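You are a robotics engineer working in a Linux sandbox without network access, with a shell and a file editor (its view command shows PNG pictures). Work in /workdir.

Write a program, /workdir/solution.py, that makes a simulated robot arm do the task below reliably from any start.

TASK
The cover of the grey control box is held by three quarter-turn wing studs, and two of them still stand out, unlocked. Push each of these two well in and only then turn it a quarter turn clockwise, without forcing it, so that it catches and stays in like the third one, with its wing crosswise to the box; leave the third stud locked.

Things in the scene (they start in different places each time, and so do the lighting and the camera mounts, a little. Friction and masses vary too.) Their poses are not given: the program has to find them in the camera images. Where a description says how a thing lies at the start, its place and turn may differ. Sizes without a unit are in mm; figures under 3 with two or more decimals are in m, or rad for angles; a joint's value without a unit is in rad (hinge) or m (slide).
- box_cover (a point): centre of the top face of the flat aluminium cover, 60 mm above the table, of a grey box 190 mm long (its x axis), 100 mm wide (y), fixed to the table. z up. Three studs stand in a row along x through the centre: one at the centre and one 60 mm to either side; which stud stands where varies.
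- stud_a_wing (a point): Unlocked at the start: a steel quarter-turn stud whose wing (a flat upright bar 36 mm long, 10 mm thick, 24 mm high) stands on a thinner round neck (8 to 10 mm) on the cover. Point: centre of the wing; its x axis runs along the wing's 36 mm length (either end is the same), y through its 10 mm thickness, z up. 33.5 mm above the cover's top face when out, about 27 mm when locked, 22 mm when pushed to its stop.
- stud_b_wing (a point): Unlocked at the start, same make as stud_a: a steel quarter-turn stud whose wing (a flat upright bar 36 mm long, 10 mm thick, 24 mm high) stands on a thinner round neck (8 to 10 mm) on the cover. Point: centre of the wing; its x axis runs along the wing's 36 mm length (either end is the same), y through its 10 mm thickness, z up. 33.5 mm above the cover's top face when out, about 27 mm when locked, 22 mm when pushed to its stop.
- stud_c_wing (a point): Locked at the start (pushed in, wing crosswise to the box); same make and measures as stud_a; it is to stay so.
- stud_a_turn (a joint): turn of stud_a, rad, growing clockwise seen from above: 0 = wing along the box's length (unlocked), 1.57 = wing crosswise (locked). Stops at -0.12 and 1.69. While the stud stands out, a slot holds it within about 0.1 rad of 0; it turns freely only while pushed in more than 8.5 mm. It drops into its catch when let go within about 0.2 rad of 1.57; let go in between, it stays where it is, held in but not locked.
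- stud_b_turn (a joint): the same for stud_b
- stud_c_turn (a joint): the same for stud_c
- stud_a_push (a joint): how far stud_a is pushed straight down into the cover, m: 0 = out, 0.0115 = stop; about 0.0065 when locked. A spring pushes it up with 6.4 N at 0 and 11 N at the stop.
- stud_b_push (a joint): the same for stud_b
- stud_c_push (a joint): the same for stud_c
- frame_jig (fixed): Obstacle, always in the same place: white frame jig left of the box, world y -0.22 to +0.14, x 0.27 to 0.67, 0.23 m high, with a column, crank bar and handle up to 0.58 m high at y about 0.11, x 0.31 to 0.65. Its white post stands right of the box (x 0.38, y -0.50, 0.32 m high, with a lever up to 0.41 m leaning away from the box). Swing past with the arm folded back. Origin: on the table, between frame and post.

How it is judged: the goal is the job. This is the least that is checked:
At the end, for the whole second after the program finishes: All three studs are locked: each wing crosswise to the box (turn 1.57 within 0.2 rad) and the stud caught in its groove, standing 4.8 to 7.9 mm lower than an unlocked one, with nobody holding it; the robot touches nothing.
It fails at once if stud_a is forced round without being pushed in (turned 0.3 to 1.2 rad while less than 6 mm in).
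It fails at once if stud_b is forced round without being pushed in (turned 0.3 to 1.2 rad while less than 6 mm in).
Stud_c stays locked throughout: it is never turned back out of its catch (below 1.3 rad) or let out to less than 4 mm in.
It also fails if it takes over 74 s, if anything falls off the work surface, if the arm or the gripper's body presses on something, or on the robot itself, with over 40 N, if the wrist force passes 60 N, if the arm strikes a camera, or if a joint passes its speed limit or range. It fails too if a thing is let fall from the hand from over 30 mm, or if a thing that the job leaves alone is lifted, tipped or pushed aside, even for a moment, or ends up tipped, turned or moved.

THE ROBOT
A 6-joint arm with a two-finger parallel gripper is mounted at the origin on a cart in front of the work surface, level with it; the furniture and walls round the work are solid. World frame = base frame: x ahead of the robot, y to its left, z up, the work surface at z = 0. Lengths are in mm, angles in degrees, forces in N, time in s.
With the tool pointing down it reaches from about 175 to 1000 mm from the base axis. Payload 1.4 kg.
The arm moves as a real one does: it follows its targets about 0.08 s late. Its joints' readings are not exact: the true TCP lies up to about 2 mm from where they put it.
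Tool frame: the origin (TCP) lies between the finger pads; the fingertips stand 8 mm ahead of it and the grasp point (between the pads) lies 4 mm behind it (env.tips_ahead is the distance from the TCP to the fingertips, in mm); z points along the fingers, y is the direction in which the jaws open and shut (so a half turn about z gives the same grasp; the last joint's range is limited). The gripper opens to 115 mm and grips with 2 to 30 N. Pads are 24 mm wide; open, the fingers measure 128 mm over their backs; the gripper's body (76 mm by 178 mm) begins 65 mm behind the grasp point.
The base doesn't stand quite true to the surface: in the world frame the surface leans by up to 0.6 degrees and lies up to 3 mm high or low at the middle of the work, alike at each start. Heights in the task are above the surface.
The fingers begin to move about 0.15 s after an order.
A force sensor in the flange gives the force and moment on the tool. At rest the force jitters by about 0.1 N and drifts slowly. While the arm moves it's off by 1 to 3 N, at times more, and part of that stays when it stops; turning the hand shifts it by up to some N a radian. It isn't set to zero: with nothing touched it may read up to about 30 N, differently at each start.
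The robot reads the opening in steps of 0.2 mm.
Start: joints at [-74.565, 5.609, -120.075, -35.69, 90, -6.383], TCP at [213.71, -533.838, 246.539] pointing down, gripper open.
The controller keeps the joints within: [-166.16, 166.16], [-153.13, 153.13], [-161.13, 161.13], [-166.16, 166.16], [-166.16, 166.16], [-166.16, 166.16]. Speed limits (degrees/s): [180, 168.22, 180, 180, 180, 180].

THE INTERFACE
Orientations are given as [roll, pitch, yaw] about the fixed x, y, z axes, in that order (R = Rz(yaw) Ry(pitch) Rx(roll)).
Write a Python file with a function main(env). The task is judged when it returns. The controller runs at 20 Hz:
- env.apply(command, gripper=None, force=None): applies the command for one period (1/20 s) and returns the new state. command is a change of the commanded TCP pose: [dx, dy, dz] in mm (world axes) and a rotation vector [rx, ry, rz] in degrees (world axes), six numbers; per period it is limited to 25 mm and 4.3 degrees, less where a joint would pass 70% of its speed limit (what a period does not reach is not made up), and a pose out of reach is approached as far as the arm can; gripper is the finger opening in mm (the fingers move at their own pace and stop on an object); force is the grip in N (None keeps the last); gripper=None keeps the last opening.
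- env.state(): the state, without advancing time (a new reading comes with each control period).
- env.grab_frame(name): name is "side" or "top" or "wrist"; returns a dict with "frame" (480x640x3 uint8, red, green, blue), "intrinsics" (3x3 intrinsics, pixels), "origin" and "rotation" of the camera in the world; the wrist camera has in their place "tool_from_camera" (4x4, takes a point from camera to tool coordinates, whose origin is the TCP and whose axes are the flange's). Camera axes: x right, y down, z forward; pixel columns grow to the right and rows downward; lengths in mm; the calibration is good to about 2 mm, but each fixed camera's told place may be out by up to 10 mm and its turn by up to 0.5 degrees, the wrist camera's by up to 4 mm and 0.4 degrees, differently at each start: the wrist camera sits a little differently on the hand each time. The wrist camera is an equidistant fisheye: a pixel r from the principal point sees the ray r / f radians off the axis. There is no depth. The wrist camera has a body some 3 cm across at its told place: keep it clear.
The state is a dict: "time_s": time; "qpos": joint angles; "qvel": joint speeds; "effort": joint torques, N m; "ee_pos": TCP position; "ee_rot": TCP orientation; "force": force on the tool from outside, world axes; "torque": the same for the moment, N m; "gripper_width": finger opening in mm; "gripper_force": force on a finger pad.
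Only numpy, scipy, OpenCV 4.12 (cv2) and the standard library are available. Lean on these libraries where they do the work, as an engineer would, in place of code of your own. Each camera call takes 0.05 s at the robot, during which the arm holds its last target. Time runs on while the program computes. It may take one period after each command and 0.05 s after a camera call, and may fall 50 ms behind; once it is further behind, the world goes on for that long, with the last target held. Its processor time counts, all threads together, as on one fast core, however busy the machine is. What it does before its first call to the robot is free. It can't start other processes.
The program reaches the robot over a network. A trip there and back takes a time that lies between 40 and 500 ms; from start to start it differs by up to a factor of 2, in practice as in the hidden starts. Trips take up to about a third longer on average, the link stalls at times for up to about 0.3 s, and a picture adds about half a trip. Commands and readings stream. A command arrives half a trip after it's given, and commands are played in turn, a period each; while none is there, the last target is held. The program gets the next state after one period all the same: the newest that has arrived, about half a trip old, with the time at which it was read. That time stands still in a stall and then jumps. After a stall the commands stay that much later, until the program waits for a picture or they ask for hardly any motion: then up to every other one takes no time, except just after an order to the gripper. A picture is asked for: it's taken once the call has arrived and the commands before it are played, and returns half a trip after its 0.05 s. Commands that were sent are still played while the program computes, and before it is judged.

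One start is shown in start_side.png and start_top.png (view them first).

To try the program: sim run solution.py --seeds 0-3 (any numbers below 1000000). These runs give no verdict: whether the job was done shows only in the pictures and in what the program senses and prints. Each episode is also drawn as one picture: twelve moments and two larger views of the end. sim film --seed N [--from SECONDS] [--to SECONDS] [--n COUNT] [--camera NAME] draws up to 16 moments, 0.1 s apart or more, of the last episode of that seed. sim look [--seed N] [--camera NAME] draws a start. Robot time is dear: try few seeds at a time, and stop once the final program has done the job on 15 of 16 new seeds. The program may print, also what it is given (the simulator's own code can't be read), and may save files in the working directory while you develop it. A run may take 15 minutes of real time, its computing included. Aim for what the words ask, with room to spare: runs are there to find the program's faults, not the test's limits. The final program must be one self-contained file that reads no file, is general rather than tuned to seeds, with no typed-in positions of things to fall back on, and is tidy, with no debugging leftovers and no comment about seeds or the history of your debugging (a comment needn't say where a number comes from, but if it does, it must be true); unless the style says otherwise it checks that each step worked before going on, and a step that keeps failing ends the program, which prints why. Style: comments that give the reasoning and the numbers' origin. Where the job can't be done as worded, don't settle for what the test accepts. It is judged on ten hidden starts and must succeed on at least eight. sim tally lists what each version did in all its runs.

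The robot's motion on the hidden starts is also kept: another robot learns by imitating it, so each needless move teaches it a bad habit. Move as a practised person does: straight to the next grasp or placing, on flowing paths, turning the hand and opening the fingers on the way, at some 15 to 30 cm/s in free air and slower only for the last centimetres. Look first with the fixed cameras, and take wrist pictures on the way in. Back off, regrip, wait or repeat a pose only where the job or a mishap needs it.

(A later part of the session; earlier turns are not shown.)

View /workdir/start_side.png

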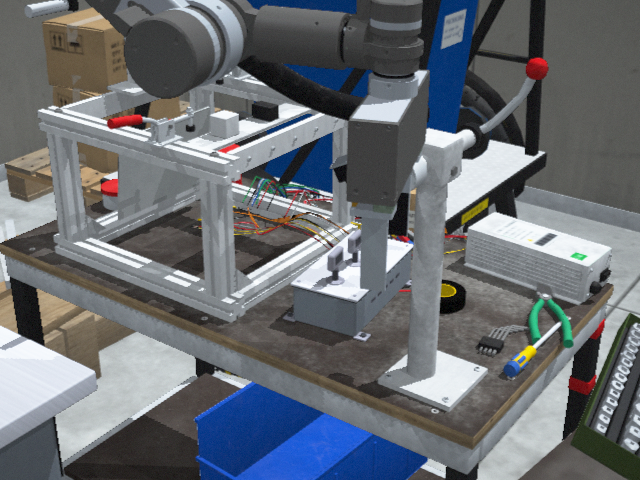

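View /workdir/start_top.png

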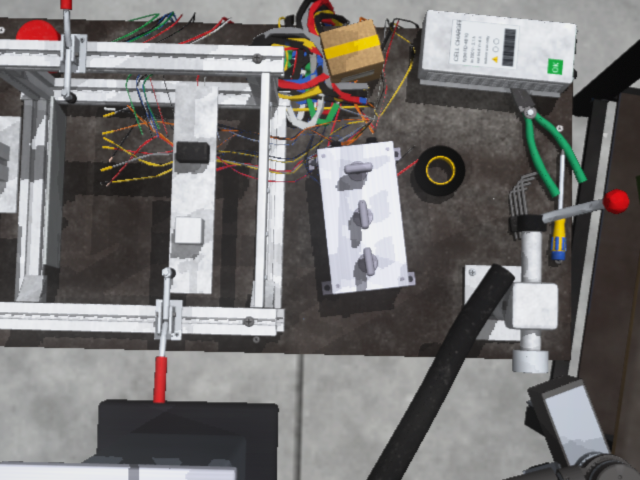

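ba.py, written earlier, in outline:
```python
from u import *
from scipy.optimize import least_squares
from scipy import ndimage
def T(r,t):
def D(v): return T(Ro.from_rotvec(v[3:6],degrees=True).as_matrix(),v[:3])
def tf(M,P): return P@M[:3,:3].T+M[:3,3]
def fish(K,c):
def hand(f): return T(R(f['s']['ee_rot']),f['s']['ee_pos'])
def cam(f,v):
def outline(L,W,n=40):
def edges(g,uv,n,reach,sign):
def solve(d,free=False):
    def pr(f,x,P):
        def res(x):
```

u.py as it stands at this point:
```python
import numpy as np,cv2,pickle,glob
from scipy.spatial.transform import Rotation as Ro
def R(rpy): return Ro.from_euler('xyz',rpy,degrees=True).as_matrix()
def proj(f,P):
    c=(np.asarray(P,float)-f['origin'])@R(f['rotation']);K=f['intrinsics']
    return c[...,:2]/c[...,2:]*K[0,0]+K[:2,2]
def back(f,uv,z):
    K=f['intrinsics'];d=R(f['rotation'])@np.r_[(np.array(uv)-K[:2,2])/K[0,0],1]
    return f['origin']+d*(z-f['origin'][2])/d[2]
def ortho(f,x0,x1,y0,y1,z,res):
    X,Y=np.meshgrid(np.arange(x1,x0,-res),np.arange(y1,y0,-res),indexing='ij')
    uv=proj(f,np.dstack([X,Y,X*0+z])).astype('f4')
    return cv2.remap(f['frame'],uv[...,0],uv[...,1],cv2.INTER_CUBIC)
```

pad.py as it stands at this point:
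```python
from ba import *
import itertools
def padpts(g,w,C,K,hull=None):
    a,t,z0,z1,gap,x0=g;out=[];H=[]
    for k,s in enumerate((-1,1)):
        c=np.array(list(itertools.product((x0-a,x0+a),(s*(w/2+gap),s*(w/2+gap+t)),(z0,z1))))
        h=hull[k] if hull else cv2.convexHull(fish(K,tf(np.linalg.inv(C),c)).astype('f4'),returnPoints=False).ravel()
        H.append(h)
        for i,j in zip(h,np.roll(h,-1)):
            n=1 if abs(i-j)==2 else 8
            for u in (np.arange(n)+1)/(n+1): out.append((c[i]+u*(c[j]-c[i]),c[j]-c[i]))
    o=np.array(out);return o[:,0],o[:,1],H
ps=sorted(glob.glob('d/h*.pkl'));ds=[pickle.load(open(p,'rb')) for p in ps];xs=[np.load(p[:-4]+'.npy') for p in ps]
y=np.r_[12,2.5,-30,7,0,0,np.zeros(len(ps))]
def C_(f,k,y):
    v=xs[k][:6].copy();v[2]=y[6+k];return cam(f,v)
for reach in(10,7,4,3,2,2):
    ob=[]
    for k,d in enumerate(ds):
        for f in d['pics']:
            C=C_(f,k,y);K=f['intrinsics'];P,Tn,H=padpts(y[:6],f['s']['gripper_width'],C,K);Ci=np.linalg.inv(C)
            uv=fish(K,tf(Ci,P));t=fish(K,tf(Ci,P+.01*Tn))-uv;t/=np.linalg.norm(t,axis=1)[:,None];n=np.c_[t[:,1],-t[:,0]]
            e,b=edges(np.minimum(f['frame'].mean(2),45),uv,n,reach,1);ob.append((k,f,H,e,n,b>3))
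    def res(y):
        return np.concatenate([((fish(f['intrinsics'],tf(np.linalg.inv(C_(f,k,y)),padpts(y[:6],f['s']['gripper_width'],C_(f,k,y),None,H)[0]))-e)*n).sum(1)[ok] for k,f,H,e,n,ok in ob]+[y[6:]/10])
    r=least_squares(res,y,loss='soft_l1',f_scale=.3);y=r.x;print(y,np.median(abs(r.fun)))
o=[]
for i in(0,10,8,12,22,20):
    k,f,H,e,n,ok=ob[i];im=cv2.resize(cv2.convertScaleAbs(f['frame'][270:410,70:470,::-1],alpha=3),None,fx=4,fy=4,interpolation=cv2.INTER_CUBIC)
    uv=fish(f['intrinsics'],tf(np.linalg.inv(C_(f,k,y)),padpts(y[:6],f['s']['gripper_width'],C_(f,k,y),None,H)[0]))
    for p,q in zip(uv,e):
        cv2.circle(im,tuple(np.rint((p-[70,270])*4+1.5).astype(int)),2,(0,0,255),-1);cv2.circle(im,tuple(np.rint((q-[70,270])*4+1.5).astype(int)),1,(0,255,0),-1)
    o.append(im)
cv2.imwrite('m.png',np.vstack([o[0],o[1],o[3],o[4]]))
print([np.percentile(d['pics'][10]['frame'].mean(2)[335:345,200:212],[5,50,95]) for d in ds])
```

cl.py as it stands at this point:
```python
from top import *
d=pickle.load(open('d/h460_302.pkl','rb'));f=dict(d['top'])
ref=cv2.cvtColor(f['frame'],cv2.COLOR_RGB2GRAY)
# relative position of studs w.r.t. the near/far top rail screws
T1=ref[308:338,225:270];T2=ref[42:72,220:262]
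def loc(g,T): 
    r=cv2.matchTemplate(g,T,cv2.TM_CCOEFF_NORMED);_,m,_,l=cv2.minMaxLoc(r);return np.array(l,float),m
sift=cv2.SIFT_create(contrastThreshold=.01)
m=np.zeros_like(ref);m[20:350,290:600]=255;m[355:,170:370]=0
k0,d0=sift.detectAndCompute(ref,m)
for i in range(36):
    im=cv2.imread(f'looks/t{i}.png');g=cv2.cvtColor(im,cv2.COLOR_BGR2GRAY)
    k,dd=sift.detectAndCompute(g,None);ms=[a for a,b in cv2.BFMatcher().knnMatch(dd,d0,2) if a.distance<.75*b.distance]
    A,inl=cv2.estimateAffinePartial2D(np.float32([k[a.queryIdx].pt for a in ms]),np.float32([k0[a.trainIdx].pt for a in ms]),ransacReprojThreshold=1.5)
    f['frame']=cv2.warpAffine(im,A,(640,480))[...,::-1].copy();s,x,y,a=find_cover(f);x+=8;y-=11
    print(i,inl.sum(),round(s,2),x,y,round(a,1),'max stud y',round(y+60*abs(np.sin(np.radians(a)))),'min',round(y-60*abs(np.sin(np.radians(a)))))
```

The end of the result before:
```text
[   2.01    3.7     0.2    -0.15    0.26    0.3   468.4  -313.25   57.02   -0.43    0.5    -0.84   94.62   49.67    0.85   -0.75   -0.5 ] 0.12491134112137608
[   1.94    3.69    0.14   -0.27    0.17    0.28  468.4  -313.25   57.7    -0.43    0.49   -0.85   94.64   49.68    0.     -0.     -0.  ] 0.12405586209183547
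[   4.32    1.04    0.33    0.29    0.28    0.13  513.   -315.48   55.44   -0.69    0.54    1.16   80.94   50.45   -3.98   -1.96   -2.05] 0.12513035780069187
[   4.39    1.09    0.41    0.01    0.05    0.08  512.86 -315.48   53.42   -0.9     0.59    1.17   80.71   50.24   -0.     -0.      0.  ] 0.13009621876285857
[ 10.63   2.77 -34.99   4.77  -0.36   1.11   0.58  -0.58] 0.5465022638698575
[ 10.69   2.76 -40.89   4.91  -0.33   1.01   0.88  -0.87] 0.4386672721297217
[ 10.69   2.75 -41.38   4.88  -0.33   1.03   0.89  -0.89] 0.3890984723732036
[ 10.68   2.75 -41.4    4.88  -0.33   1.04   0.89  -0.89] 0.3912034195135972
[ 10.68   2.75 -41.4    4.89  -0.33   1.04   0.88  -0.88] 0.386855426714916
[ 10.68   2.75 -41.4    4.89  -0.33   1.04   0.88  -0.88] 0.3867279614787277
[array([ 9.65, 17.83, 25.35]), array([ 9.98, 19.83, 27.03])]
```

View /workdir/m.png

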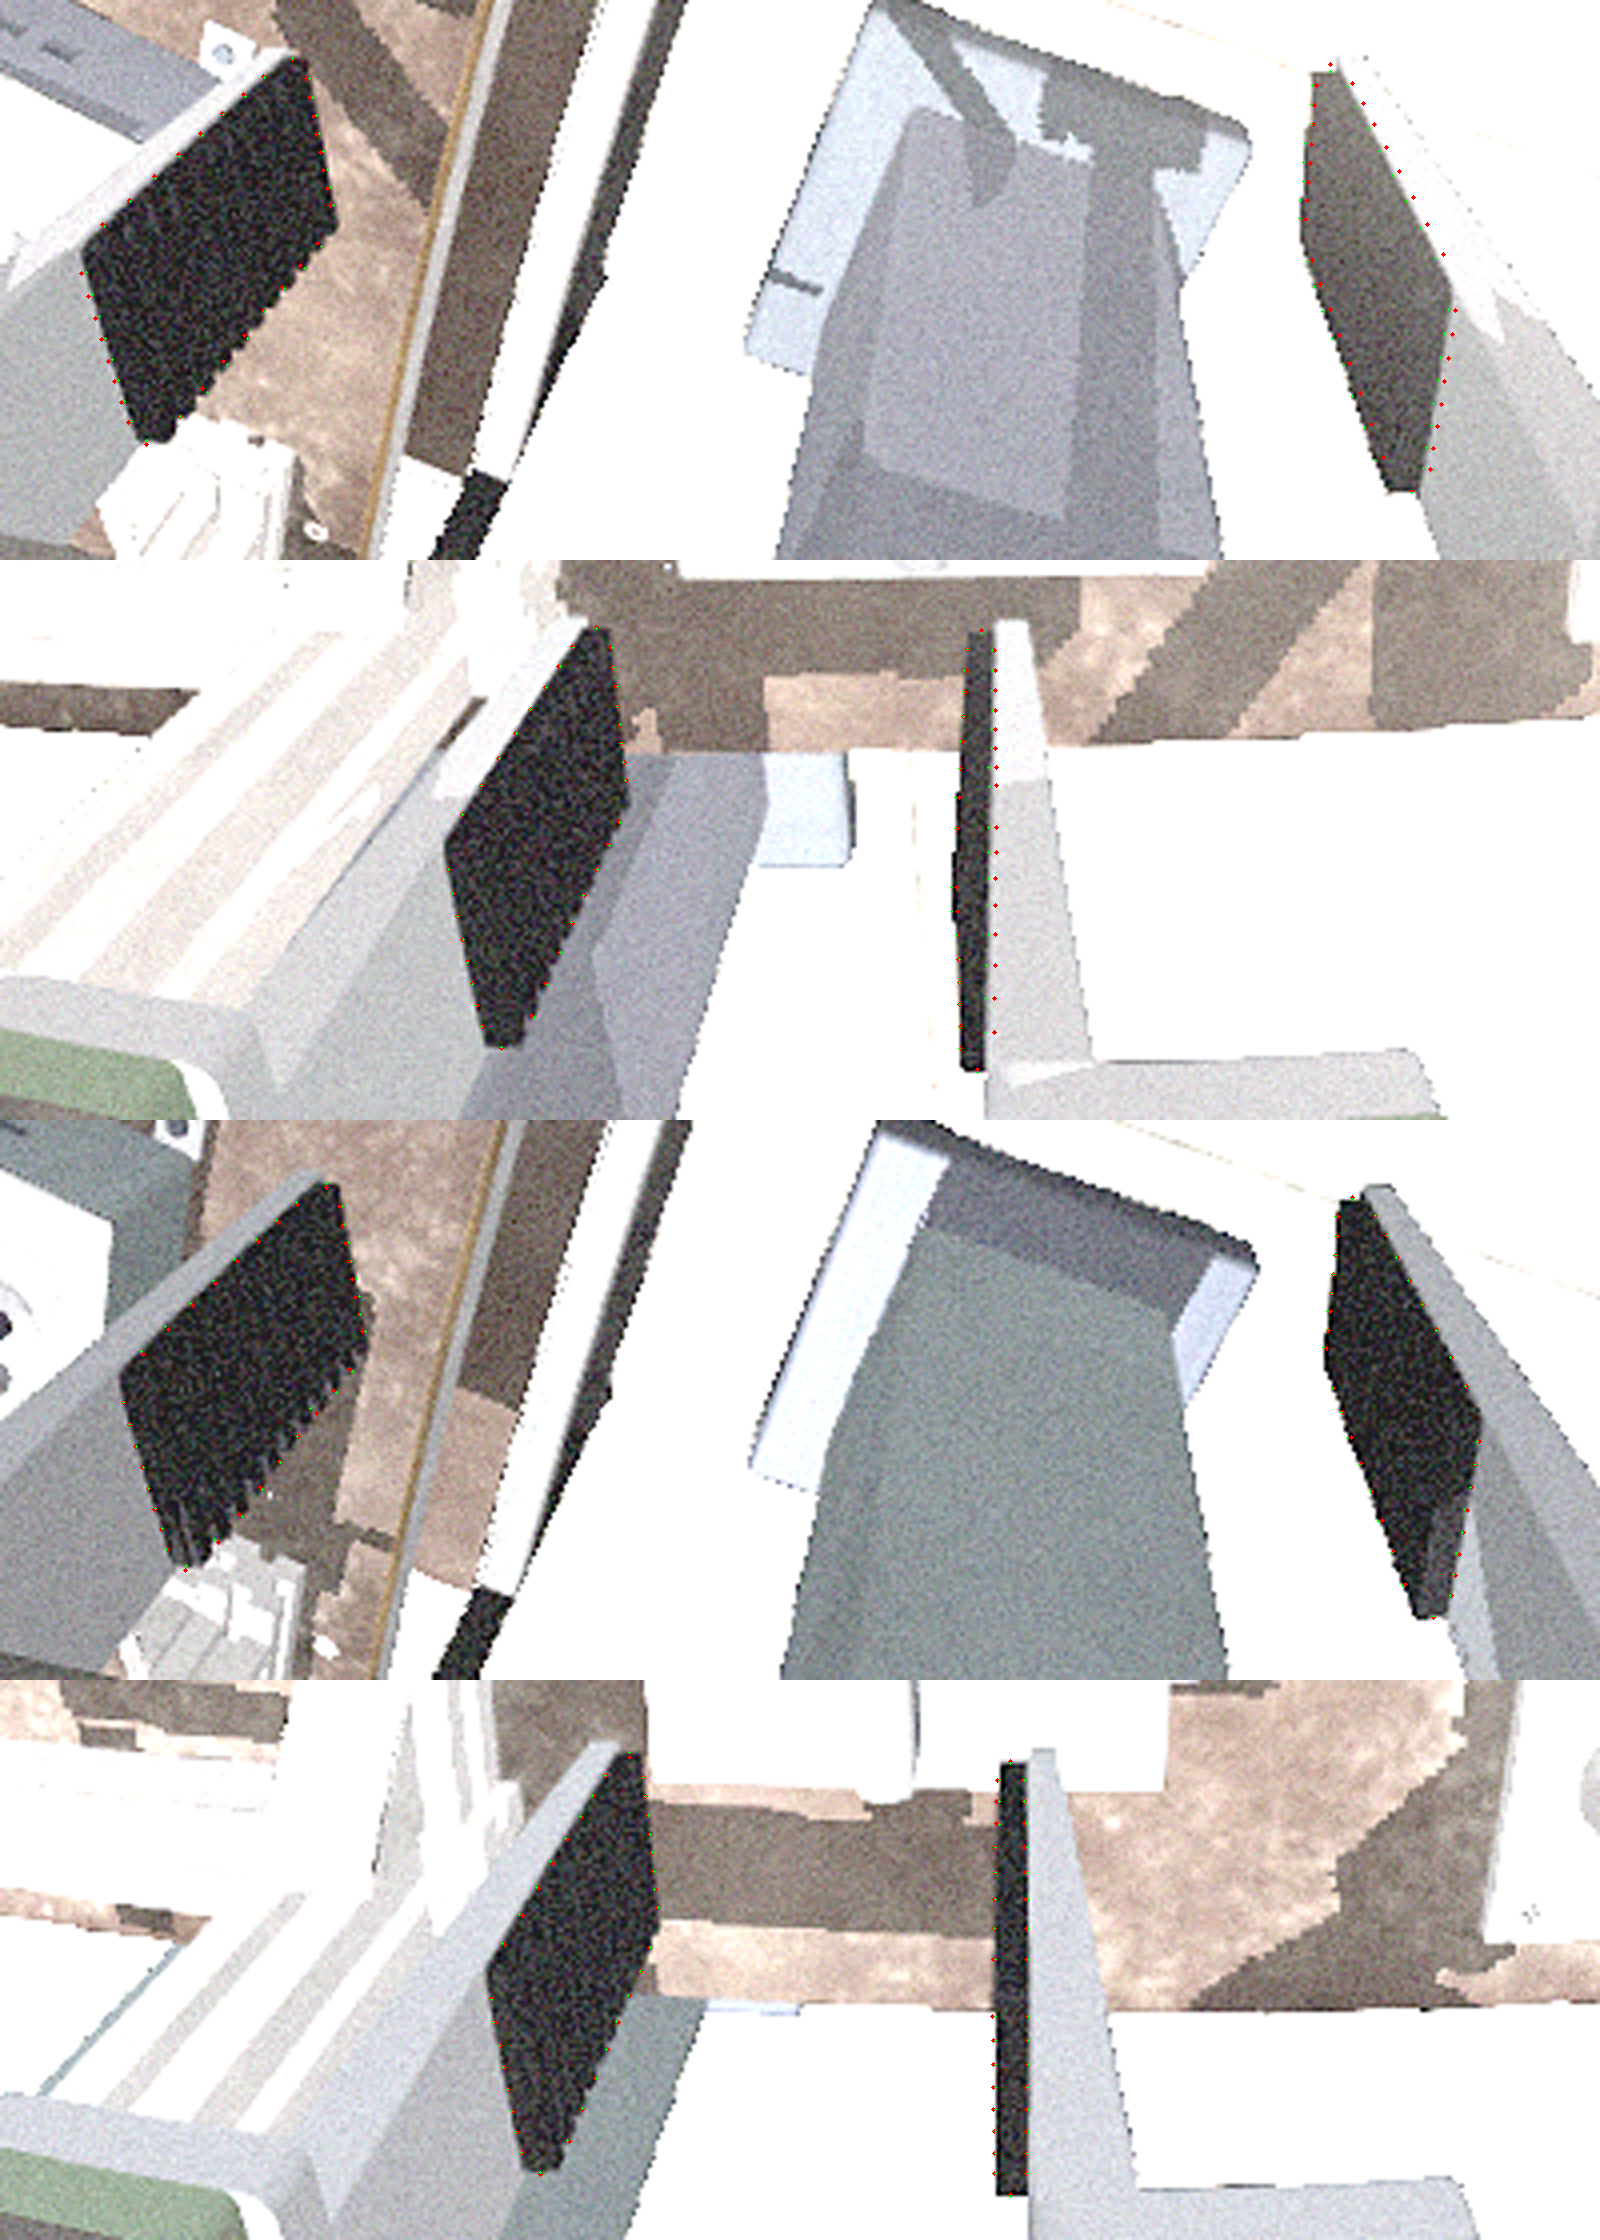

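```bash
cd /workdir; cat > vis.py <<'E'
import itertools

import cv2
import numpy as np
from scipy import ndimage
from scipy.optimize import least_squares
from scipy.spatial.transform import Rotation

COVER_HALF = (94.65, 49.7)
COVER_Z = 60.0


def rigid(position, rpy):
    """4x4 pose from a position and roll, pitch, yaw."""
    pose = np.eye(4)
    pose[:3, :3] = Rotation.from_euler("xyz", rpy, degrees=True).as_matrix()
    pose[:3, 3] = position
    return pose


def carry(pose, points):
    return points @ pose[:3, :3].T + pose[:3, 3]


class View:
    """A picture with the pose it was taken from."""

    def __init__(self, shot, pose, fisheye):
        self.grey = cv2.cvtColor(shot["frame"], cv2.COLOR_RGB2GRAY).astype(np.float32)
        # In the logarithm an edge is as strong in shadow as in full light.
        self.log = np.log(cv2.GaussianBlur(self.grey, (0, 0), 0.7) + 15)
        self.k, self.pose, self.fisheye = shot["intrinsics"], pose, fisheye

    def project(self, points):
        c = (points - self.pose[:3, 3]) @ self.pose[:3, :3]
        r = np.hypot(c[..., 0], c[..., 1]) + 1e-9
        scale = np.arctan2(r, c[..., 2]) / r if self.fisheye else 1 / c[..., 2]
        return c[..., :2] * scale[..., None] * self.k.diagonal()[:2] + self.k[:2, 2]

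    def plan(self, pose, xs, ys):
        """The picture as it lies in the xy plane of `pose`, indexed [x, y]."""
        x, y = np.meshgrid(xs, ys, indexing="ij")
        uv = self.project(carry(pose, np.dstack([x, y, 0 * x]))).astype(np.float32)
        return cv2.remap(self.log, uv, None, cv2.INTER_LINEAR, borderMode=cv2.BORDER_REPLICATE)


def search_cover(view, centre, reach, yaws, heights, cell):
    best = (-np.inf, None)
    n = int(reach / cell)
    a, b = (int(round(h / cell)) for h in COVER_HALF)
    xs, ys = (cell * np.arange(-n - h, n + h + 1) for h in (a, b))
    m = 2 * n + 1
    for yaw, z in itertools.product(yaws, heights):
        frame = rigid([*centre, z], [0, 0, yaw])
        plan = view.plan(frame, xs, ys)
        gx, gy = (np.clip(g / 0.12, -1, 1) for g in np.gradient(plan))
        ends = cv2.blur(gx, (2 * b + 1, 1))[:, b:b + m]
        flanks = cv2.blur(gy, (1, 2 * a + 1))[a:a + m]
        sides = np.array([ends[:m], -ends[-m:], flanks[:, :m], -flanks[:, -m:]])
        score = (sides.mean(0) + sides.min(0)) / 2
        i, j = np.unravel_index(score.argmax(), score.shape)
        if score[i, j] > best[0]:
            spot = carry(frame, cell * np.array([i - n, j - n, 0]))
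            best = (score[i, j], np.r_[spot, 0, 0, yaw])
    return best
E
cat > ba2.py <<'E'
from ba import *
import vis,time
for p in sorted(glob.glob('d/h*.pkl')):
    d=pickle.load(open(p,'rb'));t=d['top'];t0=time.process_time()
    s,b=vis.search_cover(vis.View(t,vis.rigid(t['origin'],t['rotation']),False),(480,-340),150,np.arange(-60,61,2.),[60],2.5);print(s,b,time.process_time()-t0)
    for f in d['pics'][1:]:
        t0=time.process_time();s,c=vis.search_cover(vis.View(f,hand(f)@f['tool_from_camera'],True),b[:2],35,b[5]+np.arange(-3,3.1,1),np.arange(52,69,4),1.35);print(round(s,2),c,round(time.process_time()-t0,3))
E
OMP_NUM_THREADS=1 python3 ba2.py
```

```text
0.9828154 [ 461.32 -301.82   60.      0.      0.     -2.  ] 0.21584922900000003
0.86 [ 465.25 -308.64   60.      0.      0.     -1.  ] 0.08
0.96 [ 473.33 -310.14   56.      0.      0.     -1.  ] 0.081
0.92 [ 473.33 -310.14   56.      0.      0.     -1.  ] 0.077
0.9 [ 469.33 -307.37   56.      0.      0.     -1.  ] 0.078
0.77 [ 462.67 -311.27   60.      0.      0.      0.  ] 0.097
0.77 [ 465.25 -308.64   56.      0.      0.     -1.  ] 0.098
0.72 [ 466.72 -308.57   60.      0.      0.      0.  ] 0.08
0.72 [ 466.72 -308.57   60.      0.      0.      0.  ] 0.087
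0.76 [ 466.72 -308.57   60.      0.      0.      0.  ] 0.106
0.97 [ 465.25 -308.64   56.      0.      0.     -1.  ] 0.108
0.66 [ 464.02 -308.57   56.      0.      0.      0.  ] 0.104
0.9689934 [ 497.5 -315.    60.     0.     0.     0. ] 0.2555160270000001
0.83 [ 486.7  -315.19   60.      0.      0.      1.  ] 0.102
0.99 [ 490.68 -311.07   56.      0.      0.      1.  ] 0.107
0.97 [ 490.7  -312.42   56.      0.      0.      1.  ] 0.092
0.87 [ 488.03 -313.82   60.      0.      0.      1.  ] 0.093
0.77 [ 486.75 -317.89   56.      0.      0.      1.  ] 0.091
0.79 [ 486.7  -315.19   56.      0.      0.      1.  ] 0.092
0.77 [ 486.7  -315.19   56.      0.      0.      1.  ] 0.09
0.92 [ 485.35 -315.21   56.      0.      0.      1.  ] 0.085
0.71 [ 486.7 -315.    60.     0.     0.     0. ] 0.086
0.89 [ 485.35 -315.21   56.      0.      0.      1.  ] 0.088
0.75 [ 485.35 -315.21   56.      0.      0.      1.  ] 0.088
```

```bash
cd /workdir; python3 - <<'E'
import numpy as np
x=np.load('d/h500_314.npy');x[:2]=4,1;x[6:8]=490,-316;np.save('d/h500_314.npy',x)
E
python3 ba.py | head -4; python3 pad.py
```

```text
[   2.01    3.7     0.21   -0.15    0.26    0.3   468.4  -313.25   57.02   -0.43    0.5    -0.84   94.62   49.67    0.85   -0.75   -0.5 ] 0.12491228823609703
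[   1.94    3.69    0.15   -0.27    0.17    0.28  468.4  -313.25   57.69   -0.43    0.49   -0.85   94.64   49.68    0.     -0.     -0.  ] 0.12405530286893188
[   3.65    0.75    0.76    0.24   -0.17    0.08  490.56 -315.82   55.09   -0.57    0.54    1.16   94.48   49.64    1.69   -1.38    1.73] 0.11084392158421272
[   3.67    0.76    0.72    0.02    0.04    0.05  490.51 -315.83   56.17   -0.56    0.5     1.15   94.64   49.7     0.     -0.      0.  ] 0.1096858162443086
[ 10.53   2.69 -35.08   3.69  -0.52   1.36   0.32  -0.32] 0.4364102199066921
[ 10.57   2.69 -37.4    3.7   -0.52   1.31   0.34  -0.34] 0.41131315940254604
[ 10.75   2.66 -37.31   3.74  -0.51   1.15   0.49  -0.49] 0.39029457931024514
[ 10.73   2.67 -36.73   3.72  -0.52   1.16   0.51  -0.51] 0.39238186650515605
[ 10.79   2.67 -36.08   3.72  -0.52   1.11   0.57  -0.57] 0.3847607953754158
[ 10.81   2.66 -35.71   3.73  -0.51   1.1    0.56  -0.57] 0.38928233181970856
[array([ 9.65, 17.83, 25.35]), array([ 9.98, 19.83, 27.03])]
```

```bash
cd /workdir; python3 - <<'E'
s=open('pad.py').read()
s=s.replace("y=np.r_[12,2.5,-30,7,0,0,np.zeros(len(ps))]","y=np.r_[11,2.7,-38,5,0,0,np.zeros(6*len(ps))]")
s=s.replace("v=xs[k][:6].copy();v[2]=y[6+k];return cam(f,v)","v=xs[k][:6].copy();v[2]=0;return cam(f,v+y[6+6*k:12+6*k])")
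s=s.replace("[y[6:]/10]","[y[6:]*np.tile([5,5,.1,20,20,20],len(ps))]").replace("(10,7,4,3,2,2)","(8,6,4,3,3,2,2)")
s+='''
for i in(0,10,8,12,22,20):
    k,f,H,e,n,ok=ob[i];uv=fish(f['intrinsics'],tf(np.linalg.inv(C_(f,k,y)),padpts(y[:6],f['s']['gripper_width'],C_(f,k,y),None,H)[0]));rr=((uv-e)*n).sum(1);q=0;out=[]
    for h in H:
        for a,b in zip(h,np.roll(h,-1)):
            m=1 if abs(a-b)==2 else 8;out.append(f'{a}{b}:{np.median(rr[q:q+m]):.1f}');q+=m
    print(i,' '.join(out))
'''
open('pad.py','w').write(s)
E
python3 pad.py
```

```text
[ 10.82   2.67 -40.43   6.47  -0.11   0.06  -0.     0.08   0.23   0.     0.17  -0.33   0.     0.07  -0.23   0.     0.01  -0.24] 0.23120406894771117
[ 10.87   2.68 -40.42   6.44  -0.11   0.02   0.02   0.17   0.3   -0.01   0.13  -0.23  -0.02   0.09  -0.3    0.01   0.03  -0.24] 0.22465500650292156
[ 10.87   2.68 -40.41   6.46  -0.11   0.02   0.02   0.17   0.3   -0.01   0.13  -0.23  -0.02   0.11  -0.3    0.01   0.03  -0.23] 0.22375616539259913
[ 10.87   2.68 -40.4    6.48  -0.11   0.01   0.02   0.17   0.29  -0.01   0.14  -0.23  -0.02   0.12  -0.29   0.02   0.03  -0.23] 0.22074575473118424
[ 10.87   2.68 -40.4    6.48  -0.11   0.02   0.02   0.17   0.29  -0.01   0.14  -0.23  -0.02   0.12  -0.29   0.02   0.03  -0.23] 0.22100189232949688
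[ 10.87   2.68 -40.39   6.49  -0.11   0.01   0.02   0.18   0.29  -0.01   0.14  -0.23  -0.02   0.13  -0.29   0.02   0.03  -0.23] 0.22076247454502812
[ 10.87   2.68 -40.39   6.49  -0.11   0.01   0.02   0.18   0.29  -0.01   0.14  -0.23  -0.02   0.13  -0.29   0.02   0.03  -0.23] 0.22051554762549247
[array([ 9.65, 17.83, 25.35]), array([ 9.98, 19.83, 27.03])]
0 10:-0.4 02:1.2 26:-0.0 67:-0.2 75:-0.4 51:-0.2 62:-0.4 20:0.9 01:0.3 15:0.3 57:0.5 76:-0.1
10 10:-0.6 02:0.5 26:-0.1 67:-0.1 75:-0.2 51:-0.5 32:1.3 20:-0.1 04:0.5 45:0.0 57:0.2 73:0.2
8 10:-0.3 02:1.0 26:-0.1 67:-0.1 75:0.2 51:-0.0 62:-0.3 20:-0.2 01:0.3 15:0.6 57:-0.2 76:-0.3
12 10:-0.8 02:0.8 26:-0.0 67:-0.2 75:0.4 51:-0.2 62:0.2 20:0.8 01:-0.0 15:-0.2 57:0.9 76:-0.0
22 10:-0.3 02:0.4 26:-0.2 67:-0.1 75:-0.1 51:-0.2 62:-0.1 20:-0.1 04:0.0 45:-0.2 57:1.1 76:-0.1
20 10:0.1 02:0.8 26:0.1 67:-0.0 75:-0.0 51:0.1 62:0.3 20:0.8 01:0.0 15:-0.2 57:0.3 76:0.1
```

```bash
cd /workdir; python3 - <<'E'
s=open('vis.py').read()
s+='''

def fit_outline(views, outline, start, expected, spread, reaches):
    """Slide a modelled outline onto the edges in the pictures."""
    x = np.array(start, float)
    for reach in reaches:
        found = []
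        for view, (uv, normal) in zip(views, outline(x)):
            found.append((*nearest_edges(view, uv, normal, reach), normal))

        def gaps(x):
            return np.concatenate([((uv - edge) * normal).sum(1)[seen]
                                   for (uv, _), (edge, seen, normal) in zip(outline(x), found)])
        x = least_squares(lambda x: np.r_[gaps(x), (x - expected) / spread], x,
                          loss="cauchy", f_scale=0.7, xtol=1e-5, ftol=1e-4).x
    return x, (abs(gaps(x)) < 1).sum() / sum(len(f[0]) for f in found)
'''
E
python3 -c "
from u import *
d=pickle.load(open('d/h460_302.pkl','rb'))
for p,s in d['log'][:70:2]: print(round(s['time_s'],2),p.round(1),s['ee_pos'].round(1),round(s['gripper_width'],1),s['force'].round(1))
"
```

```text
1.17 [ 213.5 -532.8  245.4  -68.1] [ 213.5 -533.1  245.3] 115.1 [ 0.5 -5.5 -2.5]
1.27 [ 213.7 -530.8  246.3  -67.8] [ 213.5 -533.1  245.3] 115.1 [ 0.7 -5.9 -2.4]
1.38 [ 214.  -526.9  248.2  -67. ] [ 213.5 -533.   245.4] 115.1 [ 1.  -5.7 -2.6]
1.47 [ 214.5 -521.   250.9  -65.9] [ 213.5 -532.2  246.2] 110.7 [ 1.  -5.6 -2.9]
1.56 [ 215.1 -513.2  254.4  -64.4] [ 213.7 -529.5  247.6] 97.9 [ 0.7 -6.  -2.6]
1.68 [ 216.  -503.7  258.7  -62.6] [ 214.3 -522.4  251.2] 78.2 [ 0.8 -6.1 -3. ]
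1.78 [ 217.3 -492.7  263.6  -60.5] [ 215.1 -514.7  255. ] 62.3 [ 0.6 -5.6 -2.7]
1.89 [ 219.2 -480.2  269.   -58.1] [ 216.2 -504.5  259.9] 45.5 [ 1.3 -5.9 -2.1]
1.99 [ 221.9 -466.6  274.6  -55.3] [ 217.5 -493.4  264.9] 40.7 [ 1.2 -5.3 -2.7]
2.08 [ 225.7 -452.2  280.1  -52.3] [ 219.1 -482.1  269.8] 40.0 [ 2.2 -4.5 -2.9]
2.18 [ 231.2 -437.3  285.2  -49.1] [ 221.6 -468.9  275.5] 40.0 [ 2.1 -4.4 -3.2]
2.29 [ 238.7 -422.2  289.5  -45.5] [ 225.3 -454.3  281.2] 40.0 [ 2.8 -4.3 -2. ]
2.39 [ 248.7 -407.4  292.6  -41.8] [ 230.5 -439.4  286.4] 40.0 [ 2.5 -4.3 -1.9]
2.48 [ 261.2 -393.2  294.4  -37.9] [ 236.3 -426.8  290.4] 40.0 [ 2.2 -4.5 -3. ]
2.58 [ 275.8 -379.8  295.1  -33.9] [ 246.4 -410.6  294.5] 40.0 [ 2.4 -3.  -2.6]
2.68 [ 292.  -367.4  294.7  -29.9] [ 258.4 -396.3  296.9] 40.0 [ 2.5 -4.2 -1.8]
2.78 [ 309.3 -356.2  293.5  -26.1] [ 272.5 -382.6  297.8] 40.0 [ 2.5 -2.4 -1. ]
2.88 [ 327.  -346.4  291.6  -22.5] [ 288.4 -369.9  297.6] 40.0 [ 1.8 -2.2 -2.3]
2.98 [ 344.6 -337.9  289.4  -19.2] [ 303.6 -358.7  296.4] 40.0 [ 1.6 -2.2 -2.9]
3.09 [ 361.6 -330.8  287.   -16.2] [ 324.1 -346.7  294.3] 40.0 [ 2.5 -1.5 -3.8]
3.17 [ 377.8 -324.8  284.5  -13.5] [ 338.9 -339.4  292.4] 40.0 [ 3.1 -1.9 -2.4]
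3.27 [ 393.  -319.9  282.   -11.1] [ 354.7 -332.5  290.1] 40.0 [ 2.8 -1.  -3. ]
3.38 [ 407.1 -315.7  279.6   -9. ] [ 374.  -325.2  287.1] 40.0 [ 2.8 -1.9 -2.9]
3.48 [ 419.7 -312.2  277.3   -7.2] [ 388.2 -320.6  284.7] 40.0 [ 3.6 -0.3 -2.5]
3.58 [ 430.8 -309.3  275.3   -5.6] [ 402.9 -316.6  282.2] 40.0 [ 3.  -0.5 -2.9]
3.68 [ 440.3 -306.9  273.6   -4.2] [ 417.3 -313.2  279.3] 40.0 [ 2.8 -0.1 -3.6]
3.78 [ 448.  -304.9  272.2   -3.2] [ 428.9 -310.4  276.8] 40.0 [ 3.1  0.5 -2.4]
3.88 [ 453.8 -303.5  271.1   -2.4] [ 438.  -308.2  275.1] 40.0 [ 2.6  0.6 -3. ]
3.99 [ 457.8 -302.5  270.4   -1.8] [ 447.4 -305.9  273.4] 40.0 [ 2.   0.3 -2.7]
4.08 [ 459.8 -302.1  270.    -1.5] [ 452.6 -304.6  272.5] 40.0 [ 2.8  0.9 -3.1]
4.17 [ 460.  -302.   270.    -1.5] [ 457.  -303.6  271.7] 40.0 [ 3.   0.3 -2.4]
4.28 [ 460.  -302.   270.    -1.5] [ 459.5 -303.   271.3] 40.0 [ 2.9  0.5 -2.7]
4.64 [ 460.  -302.   270.    -1.6] [ 460.2 -302.8  271.2] 40.0 [ 2.3  0.5 -2.6]
4.74 [ 460.  -302.   270.    -2.7] [ 460.2 -302.8  271.2] 40.0 [ 2.6  0.3 -2.7]
4.84 [ 460.  -302.   270.    -4.9] [ 460.2 -302.8  271.2] 40.0 [ 2.5  0.4 -2.7]
```

```bash
cd /workdir; python3 - <<'E'
s=open('vis.py').read()
s=s.replace("COVER_Z = 60.0\n","""COVER_Z = 60.0
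STUD_X = (-60.0, 0.0, 60.0)
PAD_X, PAD_Y, PAD_Z = (-10.9, 10.9), (-0.1, 2.6), (-40.4, 6.5)
""")
s+='''

def nearest_edges(view, uv, normal, reach):
    """For each point, the strongest rise in brightness along its normal within `reach` px."""
    steps = np.arange(-reach - 1, reach + 1.1, 0.25)
    line = uv[:, None] + steps[:, None] * normal[:, None]
    along = (normal[:, ::-1] * [1, -1])[:, None]
    profile = np.mean([ndimage.map_coordinates(view.grey, (line + k * along)[..., ::-1].T, order=1, cval=np.nan).T
                       for k in (-1, 0, 1)], axis=0)
    slope = np.nan_to_num(4 * ndimage.gaussian_filter1d(profile, 3, order=1))
    i = 4 + slope[:, 4:-4].argmax(1)
    before, peak, after = (slope[np.arange(len(i)), i + k] for k in (-1, 0, 1))
    vertex = np.clip((after - before) / (2 * (2 * peak - before - after) + 1e-6), -1, 1)
    return uv + (steps[i] + 0.25 * vertex)[:, None] * normal, peak > 3


def fit_outlines(views, outlines, start, expected, spread, reaches):
    x = np.array(start, float)
    for reach in reaches:
        found = [(*nearest_edges(view, uv, normal, reach), normal)
                 for view, (uv, normal) in zip(views, outlines(x))]

        def gaps(x):
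            return np.concatenate([((uv - edge) * normal).sum(1)[seen]
                                   for (uv, _), (edge, seen, normal) in zip(outlines(x), found)])

        x = least_squares(lambda x: np.r_[gaps(x), (x - expected) / spread], x,
                          loss="cauchy", f_scale=0.7, ftol=1e-4).x
    return x, np.sum(abs(gaps(x)) < 1) / sum(len(seen) for _, seen, _ in found)


def sample_polygon(corners, spacing):
    """Points along a closed 3-D polygon, kept off its corners, and a second point just after each."""
    pairs = []
    for a, b in zip(corners, np.roll(corners, -1, axis=0)):
        n = max(2, int(np.linalg.norm(b - a) / spacing))
        pairs += [(a + (b - a) * t, a + (b - a) * (t + 0.01)) for t in np.arange(1, n) / n]
    return np.array(pairs)


def with_normals(uv_pairs):
    along = uv_pairs[:, 1] - uv_pairs[:, 0]
    return uv_pairs[:, 0], along[:, ::-1] * [1, -1] / np.linalg.norm(along, axis=1, keepdims=True)


def calibrate_wrist(shots):
    told = shots[0]["tool_from_camera"]
    views = [View(shot, told, True) for shot in shots]
    rims = []
    for view, shot in zip(views, shots):
        rim = []
        for side in (-1, 1):
            ys = side * (shot["opening"] / 2 + np.array(PAD_Y))
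            corners = np.array(list(itertools.product(PAD_X, ys, PAD_Z)))
            hull = cv2.convexHull(view.project(corners).astype(np.float32), returnPoints=False)
            rim.append(sample_polygon(corners[hull.ravel()], 3.0))
        rims.append(np.vstack(rim))

    def mount(x):
        pose = rigid(told[:3, 3] + x[:3], x[3:])
        pose[:3, :3] = pose[:3, :3] @ told[:3, :3]
        return pose

    def outlines(x):
        pose = mount(x)
        for view in views:
            view.pose = pose
        return [with_normals(view.project(rim)) for view, rim in zip(views, rims)]

    shifts = np.array(list(itertools.product(np.arange(-5, 5.1, 0.7), np.arange(-5, 5.1, 0.7), np.arange(-4.5, 5, 1.5))))
    score = 0
    for view, rim in zip(views, rims):
        normal = with_normals(view.project(rim))[1]
        uv = view.project(rim[:, 0] - shifts[:, None])
        outside, inside = (cv2.remap(view.log, (uv + k * normal).astype(np.float32), None, cv2.INTER_LINEAR) for k in (2, -2))
        score = score + (np.clip(outside - inside, -0.4, 0.4) - np.clip(inside - np.log(45), 0, 0.4)).mean(1)
    start = np.r_[shifts[score.argmax()], 0, 0, 0]
    x, share = fit_outlines(views, outlines, start, np.zeros(6), np.array([4, 4, 4, .2, .2, .2]), (3, 2))
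    return mount(x), share, x


def fit_cover(view, start):
    a, b = COVER_HALF
    rim = sample_polygon(np.array([[a, b, 0], [-a, b, 0], [-a, -b, 0], [a, -b, 0]]), 3.0)

    def outlines(x):
        return [with_normals(view.project(carry(rigid(x[:3], x[3:]), rim)))]

    return fit_outlines([view], outlines, start, start, np.array([10, 10, 10, .5, .5, 5]), (3, 2, 2))


def crosswise(view, cover):
    scores = []
    grid = np.arange(-14, 14.1, 0.5)
    middle = abs(grid) <= 7
    for x in STUD_X:
        plan = view.plan(rigid(cover[:3], cover[3:]) @ rigid([x, 0, 38], [0, 0, 0]), grid, grid)
        gx, gy = np.gradient(plan)
        across, along = abs(np.median(gx, 1))[middle].sum(), abs(np.median(gy, 0))[middle].sum()
        scores.append((across - along) / (across + along))
    return np.array(scores)
'''
open('vis.py','w').write(s)
E
cat > tv.py <<'E'
from ba import *
import vis,time
cv2.setNumThreads(1)
for p in sorted(glob.glob('d/h*.pkl')):
    d=pickle.load(open(p,'rb'));t=d['top'];x=np.load(p[:-4]+'.npy');print('BA',x)
    s,b=vis.search_cover(vis.View(t,vis.rigid(t['origin'],t['rotation']),False),(480,-340),150,np.arange(-60,61,2.),[60],2.5)
    for f in d['pics']: f['opening']=f['s']['gripper_width']
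    for f in d['pics'][1:]:
        t0=time.process_time();C,sh,cx=vis.calibrate_wrist([d['pics'][0],f]);t1=time.process_time()
        v=vis.View(f,hand(f)@C,True);s,c=vis.search_cover(v,b[:2],35,b[5]+np.arange(-3,3.1,1),np.arange(52,69,4),1.35);t2=time.process_time()
        c,s2=vis.fit_cover(v,c);print(cx,round(sh,2),'|',round(s,2),c,round(s2,2),vis.crosswise(v,c),np.array([t1-t0,t2-t1,time.process_time()-t2]))
for i in range(36):
    t['frame']=cv2.imread(f'looks/t{i}.png')[...,::-1].copy();v=vis.View(t,vis.rigid(t['origin'],t['rotation']),False)
    s,b=vis.search_cover(v,(480,-340),150,np.arange(-60,61,2.),[60],2.5);print(i,round(s,2),b,vis.crosswise(v,b))
E
OMP_NUM_THREADS=1 python3 tv.py
```

```text
BA [   1.94    3.69    0.15   -0.27    0.17    0.28  468.4  -313.25   57.69   -0.43    0.49   -0.85   94.64   49.68    0.     -0.     -0.  ]
[ 2.15  4.29  0.95 -0.06  0.08  0.1 ] 0.97 | 0.86 [ 468.19 -312.68   56.77   -0.11    0.7    -0.7 ] 0.93 [-0.94  0.93 -0.94] [0.07 0.09 0.03]
[ 2.15  4.35  0.96 -0.06  0.06  0.13] 0.96 | 0.96 [ 468.71 -312.61   56.81   -0.12    0.08   -0.75] 1.0 [-0.97  0.95 -0.98] [0.06 0.09 0.04]
[ 2.11  4.41  0.94 -0.03  0.08  0.14] 0.96 | 0.93 [ 468.69 -313.     57.23   -0.12    0.14   -0.72] 0.98 [-0.97  0.95 -0.98] [0.06 0.09 0.03]
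[ 2.09  4.41  0.95 -0.02  0.08  0.13] 0.96 | 0.9 [ 468.4  -312.81   56.95   -0.12    0.37   -0.67] 0.94 [-0.9   0.97 -0.96] [0.06 0.09 0.03]
[ 2.18  4.39  0.99 -0.02  0.07  0.1 ] 0.97 | 0.77 [ 467.99 -313.27   56.89   -0.15    0.61   -0.72] 0.91 [-0.98  0.86 -0.97] [0.06 0.09 0.04]
[ 2.14  4.35  0.95 -0.04  0.08  0.11] 0.97 | 0.79 [ 468.12 -312.95   56.77   -0.13    0.58   -0.69] 0.95 [-0.96  0.93 -0.96] [0.06 0.09 0.03]
[ 2.15  4.33  0.95 -0.05  0.07  0.11] 0.98 | 0.71 [ 468.12 -313.1    56.82   -0.09    0.62   -0.68] 0.95 [-0.95  0.92 -0.97] [0.06 0.09 0.03]
[ 2.17  3.83  0.8  -0.2   0.1   0.01] 0.96 | 0.72 [ 468.26 -313.46   57.02   -0.17    0.59   -0.56] 0.88 [-0.81  0.94 -0.96] [0.06 0.09 0.03]
[ 2.17  4.33  0.96 -0.05  0.07  0.12] 0.85 | 0.76 [ 468.11 -313.12   56.75   -0.12    0.66   -0.65] 0.88 [-0.92  0.92 -0.96] [0.07 0.09 0.03]
[ 2.15  4.28  0.95 -0.05  0.08  0.09] 0.96 | 0.98 [ 468.16 -312.87   56.89   -0.08    0.51   -0.67] 0.99 [-0.95  0.92 -0.96] [0.06 0.09 0.03]
[ 2.13  4.34  0.94 -0.03  0.08  0.1 ] 0.96 | 0.68 [ 468.13 -313.3    56.85    0.15    0.42   -0.64] 0.9 [-0.95  0.13 -0.95] [0.06 0.09 0.03]
BA [   3.67    0.76    0.72    0.02    0.04    0.05  490.51 -315.83   56.17   -0.56    0.5     1.15   94.64   49.7     0.     -0.      0.  ]
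[ 3.61  1.03 -0.28  0.1   0.06 -0.18] 0.95 | 0.83 [ 490.67 -315.92   57.31   -0.12    0.32    1.33] 0.95 [-0.98 -0.98  0.94] [0.05 0.08 0.04]
[ 3.6   1.2  -0.24  0.16  0.05 -0.16] 0.93 | 0.98 [ 490.49 -315.71   56.88   -0.21    0.19    1.27] 1.0 [-0.97 -0.98  0.92] [0.05 0.07 0.02]
[ 3.64  1.23 -0.21  0.16  0.02 -0.15] 0.92 | 0.97 [ 490.4  -315.79   57.13   -0.28    0.13    1.25] 0.97 [-0.98 -0.98  0.76] [0.04 0.1  0.02]
[ 3.6   1.11 -0.27  0.12  0.05 -0.17] 0.93 | 0.88 [ 490.3  -315.84   56.98   -0.38    0.33    1.33] 0.91 [-0.98 -0.97  0.51] [0.05 0.06 0.02]
[ 3.55  1.28 -0.24  0.15  0.05 -0.12] 0.91 | 0.77 [ 490.31 -315.98   57.32   -0.01    0.2     1.33] 0.92 [-0.65 -0.98  0.95] [0.05 0.1  0.03]
[ 3.61  1.11 -0.26  0.13  0.05 -0.17] 0.95 | 0.79 [ 490.37 -315.95   56.99   -0.13    0.36    1.33] 0.94 [-0.99 -0.99  0.96] [0.06 0.09 0.03]
[ 3.63  1.15 -0.24  0.15  0.05 -0.17] 0.92 | 0.77 [ 490.38 -316.02   56.97   -0.09    0.42    1.34] 0.94 [-0.98 -0.98  0.96] [0.06 0.1  0.03]
[ 3.63  0.91 -0.35  0.05  0.05 -0.21] 0.94 | 0.92 [ 490.4  -316.24   57.12   -0.31    0.41    1.38] 0.97 [-0.97 -0.99  0.96] [0.06 0.09 0.03]
[ 3.59  1.28 -0.26  0.16  0.06 -0.12] 0.83 | 0.71 [ 490.38 -316.     57.04   -0.17    0.4     1.26] 0.85 [-0.98 -0.98  0.96] [0.06 0.09 0.03]
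[ 3.62  1.05 -0.28  0.1   0.05 -0.17] 0.95 | 0.88 [ 490.4  -315.9    57.1    -0.27    0.35    1.38] 0.96 [-0.98 -0.97  0.96] [0.06 0.1  0.03]
[ 3.58  1.12 -0.27  0.13  0.06 -0.17] 0.93 | 0.76 [ 490.41 -316.25   56.97   -0.15    0.47    1.32] 0.92 [-0.18 -0.99  0.91] [0.06 0.09 0.03]
0 0.99 [ 496.24 -321.32   60.      0.      0.      4.  ] [-0.69 -0.72  0.81]
1 0.99 [ 483.81 -302.61   60.      0.      0.     -2.  ] [-0.92  0.98 -0.95]
2 0.97 [ 497.5 -315.    60.     0.     0.     0. ] [-0.9  -0.93  0.96]
3 0.97 [ 489.16 -348.5    60.      0.      0.     -6.  ] [-0.84  0.95 -0.91]
4 0.92 [ 419.25 -322.94   60.      0.      0.     18.  ] [ 0.89 -0.93 -0.94]
5 0.98 [ 478.95 -310.02   60.      0.      0.      2.  ] [-0.91 -0.89  0.98]
6 0.96 [ 487.67 -308.32   60.      0.      0.    -18.  ] [-0.95  0.98 -0.89]
7 0.98 [ 511.57 -295.17   60.      0.      0.      8.  ] [ 0.95 -0.89 -0.87]
8 0.93 [ 506.91 -338.97   60.      0.      0.     24.  ] [ 0.96 -0.99 -0.98]
9 0.96 [ 439.35 -338.14   60.      0.      0.      8.  ] [-0.94 -0.89  0.95]
10 0.97 [ 486.84 -294.41   60.      0.      0.      4.  ] [ 0.93 -0.82 -0.77]
11 0.98 [ 501.2  -332.88   60.      0.      0.     -8.  ] [-0.89  0.98 -0.9 ]
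12 0.95 [ 528.45 -342.96   60.      0.      0.    -38.  ] [-0.96  0.98 -0.92]
13 0.98 [ 544.79 -334.76   60.      0.      0.    -18.  ] [ 0.97 -0.88 -0.84]
14 0.85 [ 485.65 -328.85   60.      0.      0.     10.  ] [ 0.96 -0.86 -0.92]
15 0.96 [ 517.82 -338.95   60.      0.      0.     -6.  ] [-0.95 -0.94  0.97]
16 0.95 [ 521.09 -348.25   60.      0.      0.      6.  ] [-0.9   0.97 -0.92]
17 0.98 [ 442.56 -325.07   60.      0.      0.      8.  ] [-0.91  0.93 -0.93]
18 0.97 [ 497.72 -357.64   60.      0.      0.     -8.  ] [-0.93  0.97 -0.87]
19 0.95 [ 491.97 -355.43   60.      0.      0.     -2.  ] [-0.94  0.98 -0.87]
20 0.94 [ 455.93 -310.49   60.      0.      0.     16.  ] [-0.88  0.82 -0.88]
21 1.0 [ 418.9  -309.61   60.      0.      0.      2.  ] [ 0.96 -0.93 -0.92]
22 0.95 [ 471.07 -338.79   60.      0.      0.     26.  ] [ 0.94 -0.96 -0.94]
23 1.0 [ 502.41 -301.79   60.      0.      0.    -14.  ] [-0.71  0.88 -0.32]
24 0.96 [ 476.11 -359.78   60.      0.      0.     -4.  ] [-0.97 -0.99  0.99]
25 0.97 [ 540.66 -357.89   60.      0.      0.      2.  ] [-0.83  0.49 -0.93]
26 0.98 [ 475.54 -332.17   60.      0.      0.     -4.  ] [ 0.97 -0.91 -0.92]
27 0.96 [ 502.22 -308.97   60.      0.      0.     -4.  ] [-0.89 -0.93  0.97]
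28 0.99 [ 471.7  -292.96   60.      0.      0.      4.  ] [-0.87  0.98 -0.89]
29 0.96 [ 512.99 -331.76   60.      0.      0.    -22.  ] [ 0.95 -0.9  -0.92]
30 0.94 [ 483.27 -332.8    60.      0.      0.     -6.  ] [-0.95 -0.95  0.93]
31 0.95 [ 525. -330.   60.    0.    0.    0.] [-0.95 -0.93  0.97]
32 0.99 [ 467.44 -316.18   60.      0.      0.      6.  ] [ 0.93 -0.93 -0.93]
33 0.99 [ 457.5 -320.    60.     0.     0.     0. ] [-0.65  0.96 -0.77]
34 0.99 [ 467.07 -327.94   60.      0.      0.      2.  ] [-0.94 -0.92  0.97]
35 0.98 [ 520.28 -337.04   60.      0.      0.     26.  ] [-0.95 -0.92  0.95]
```

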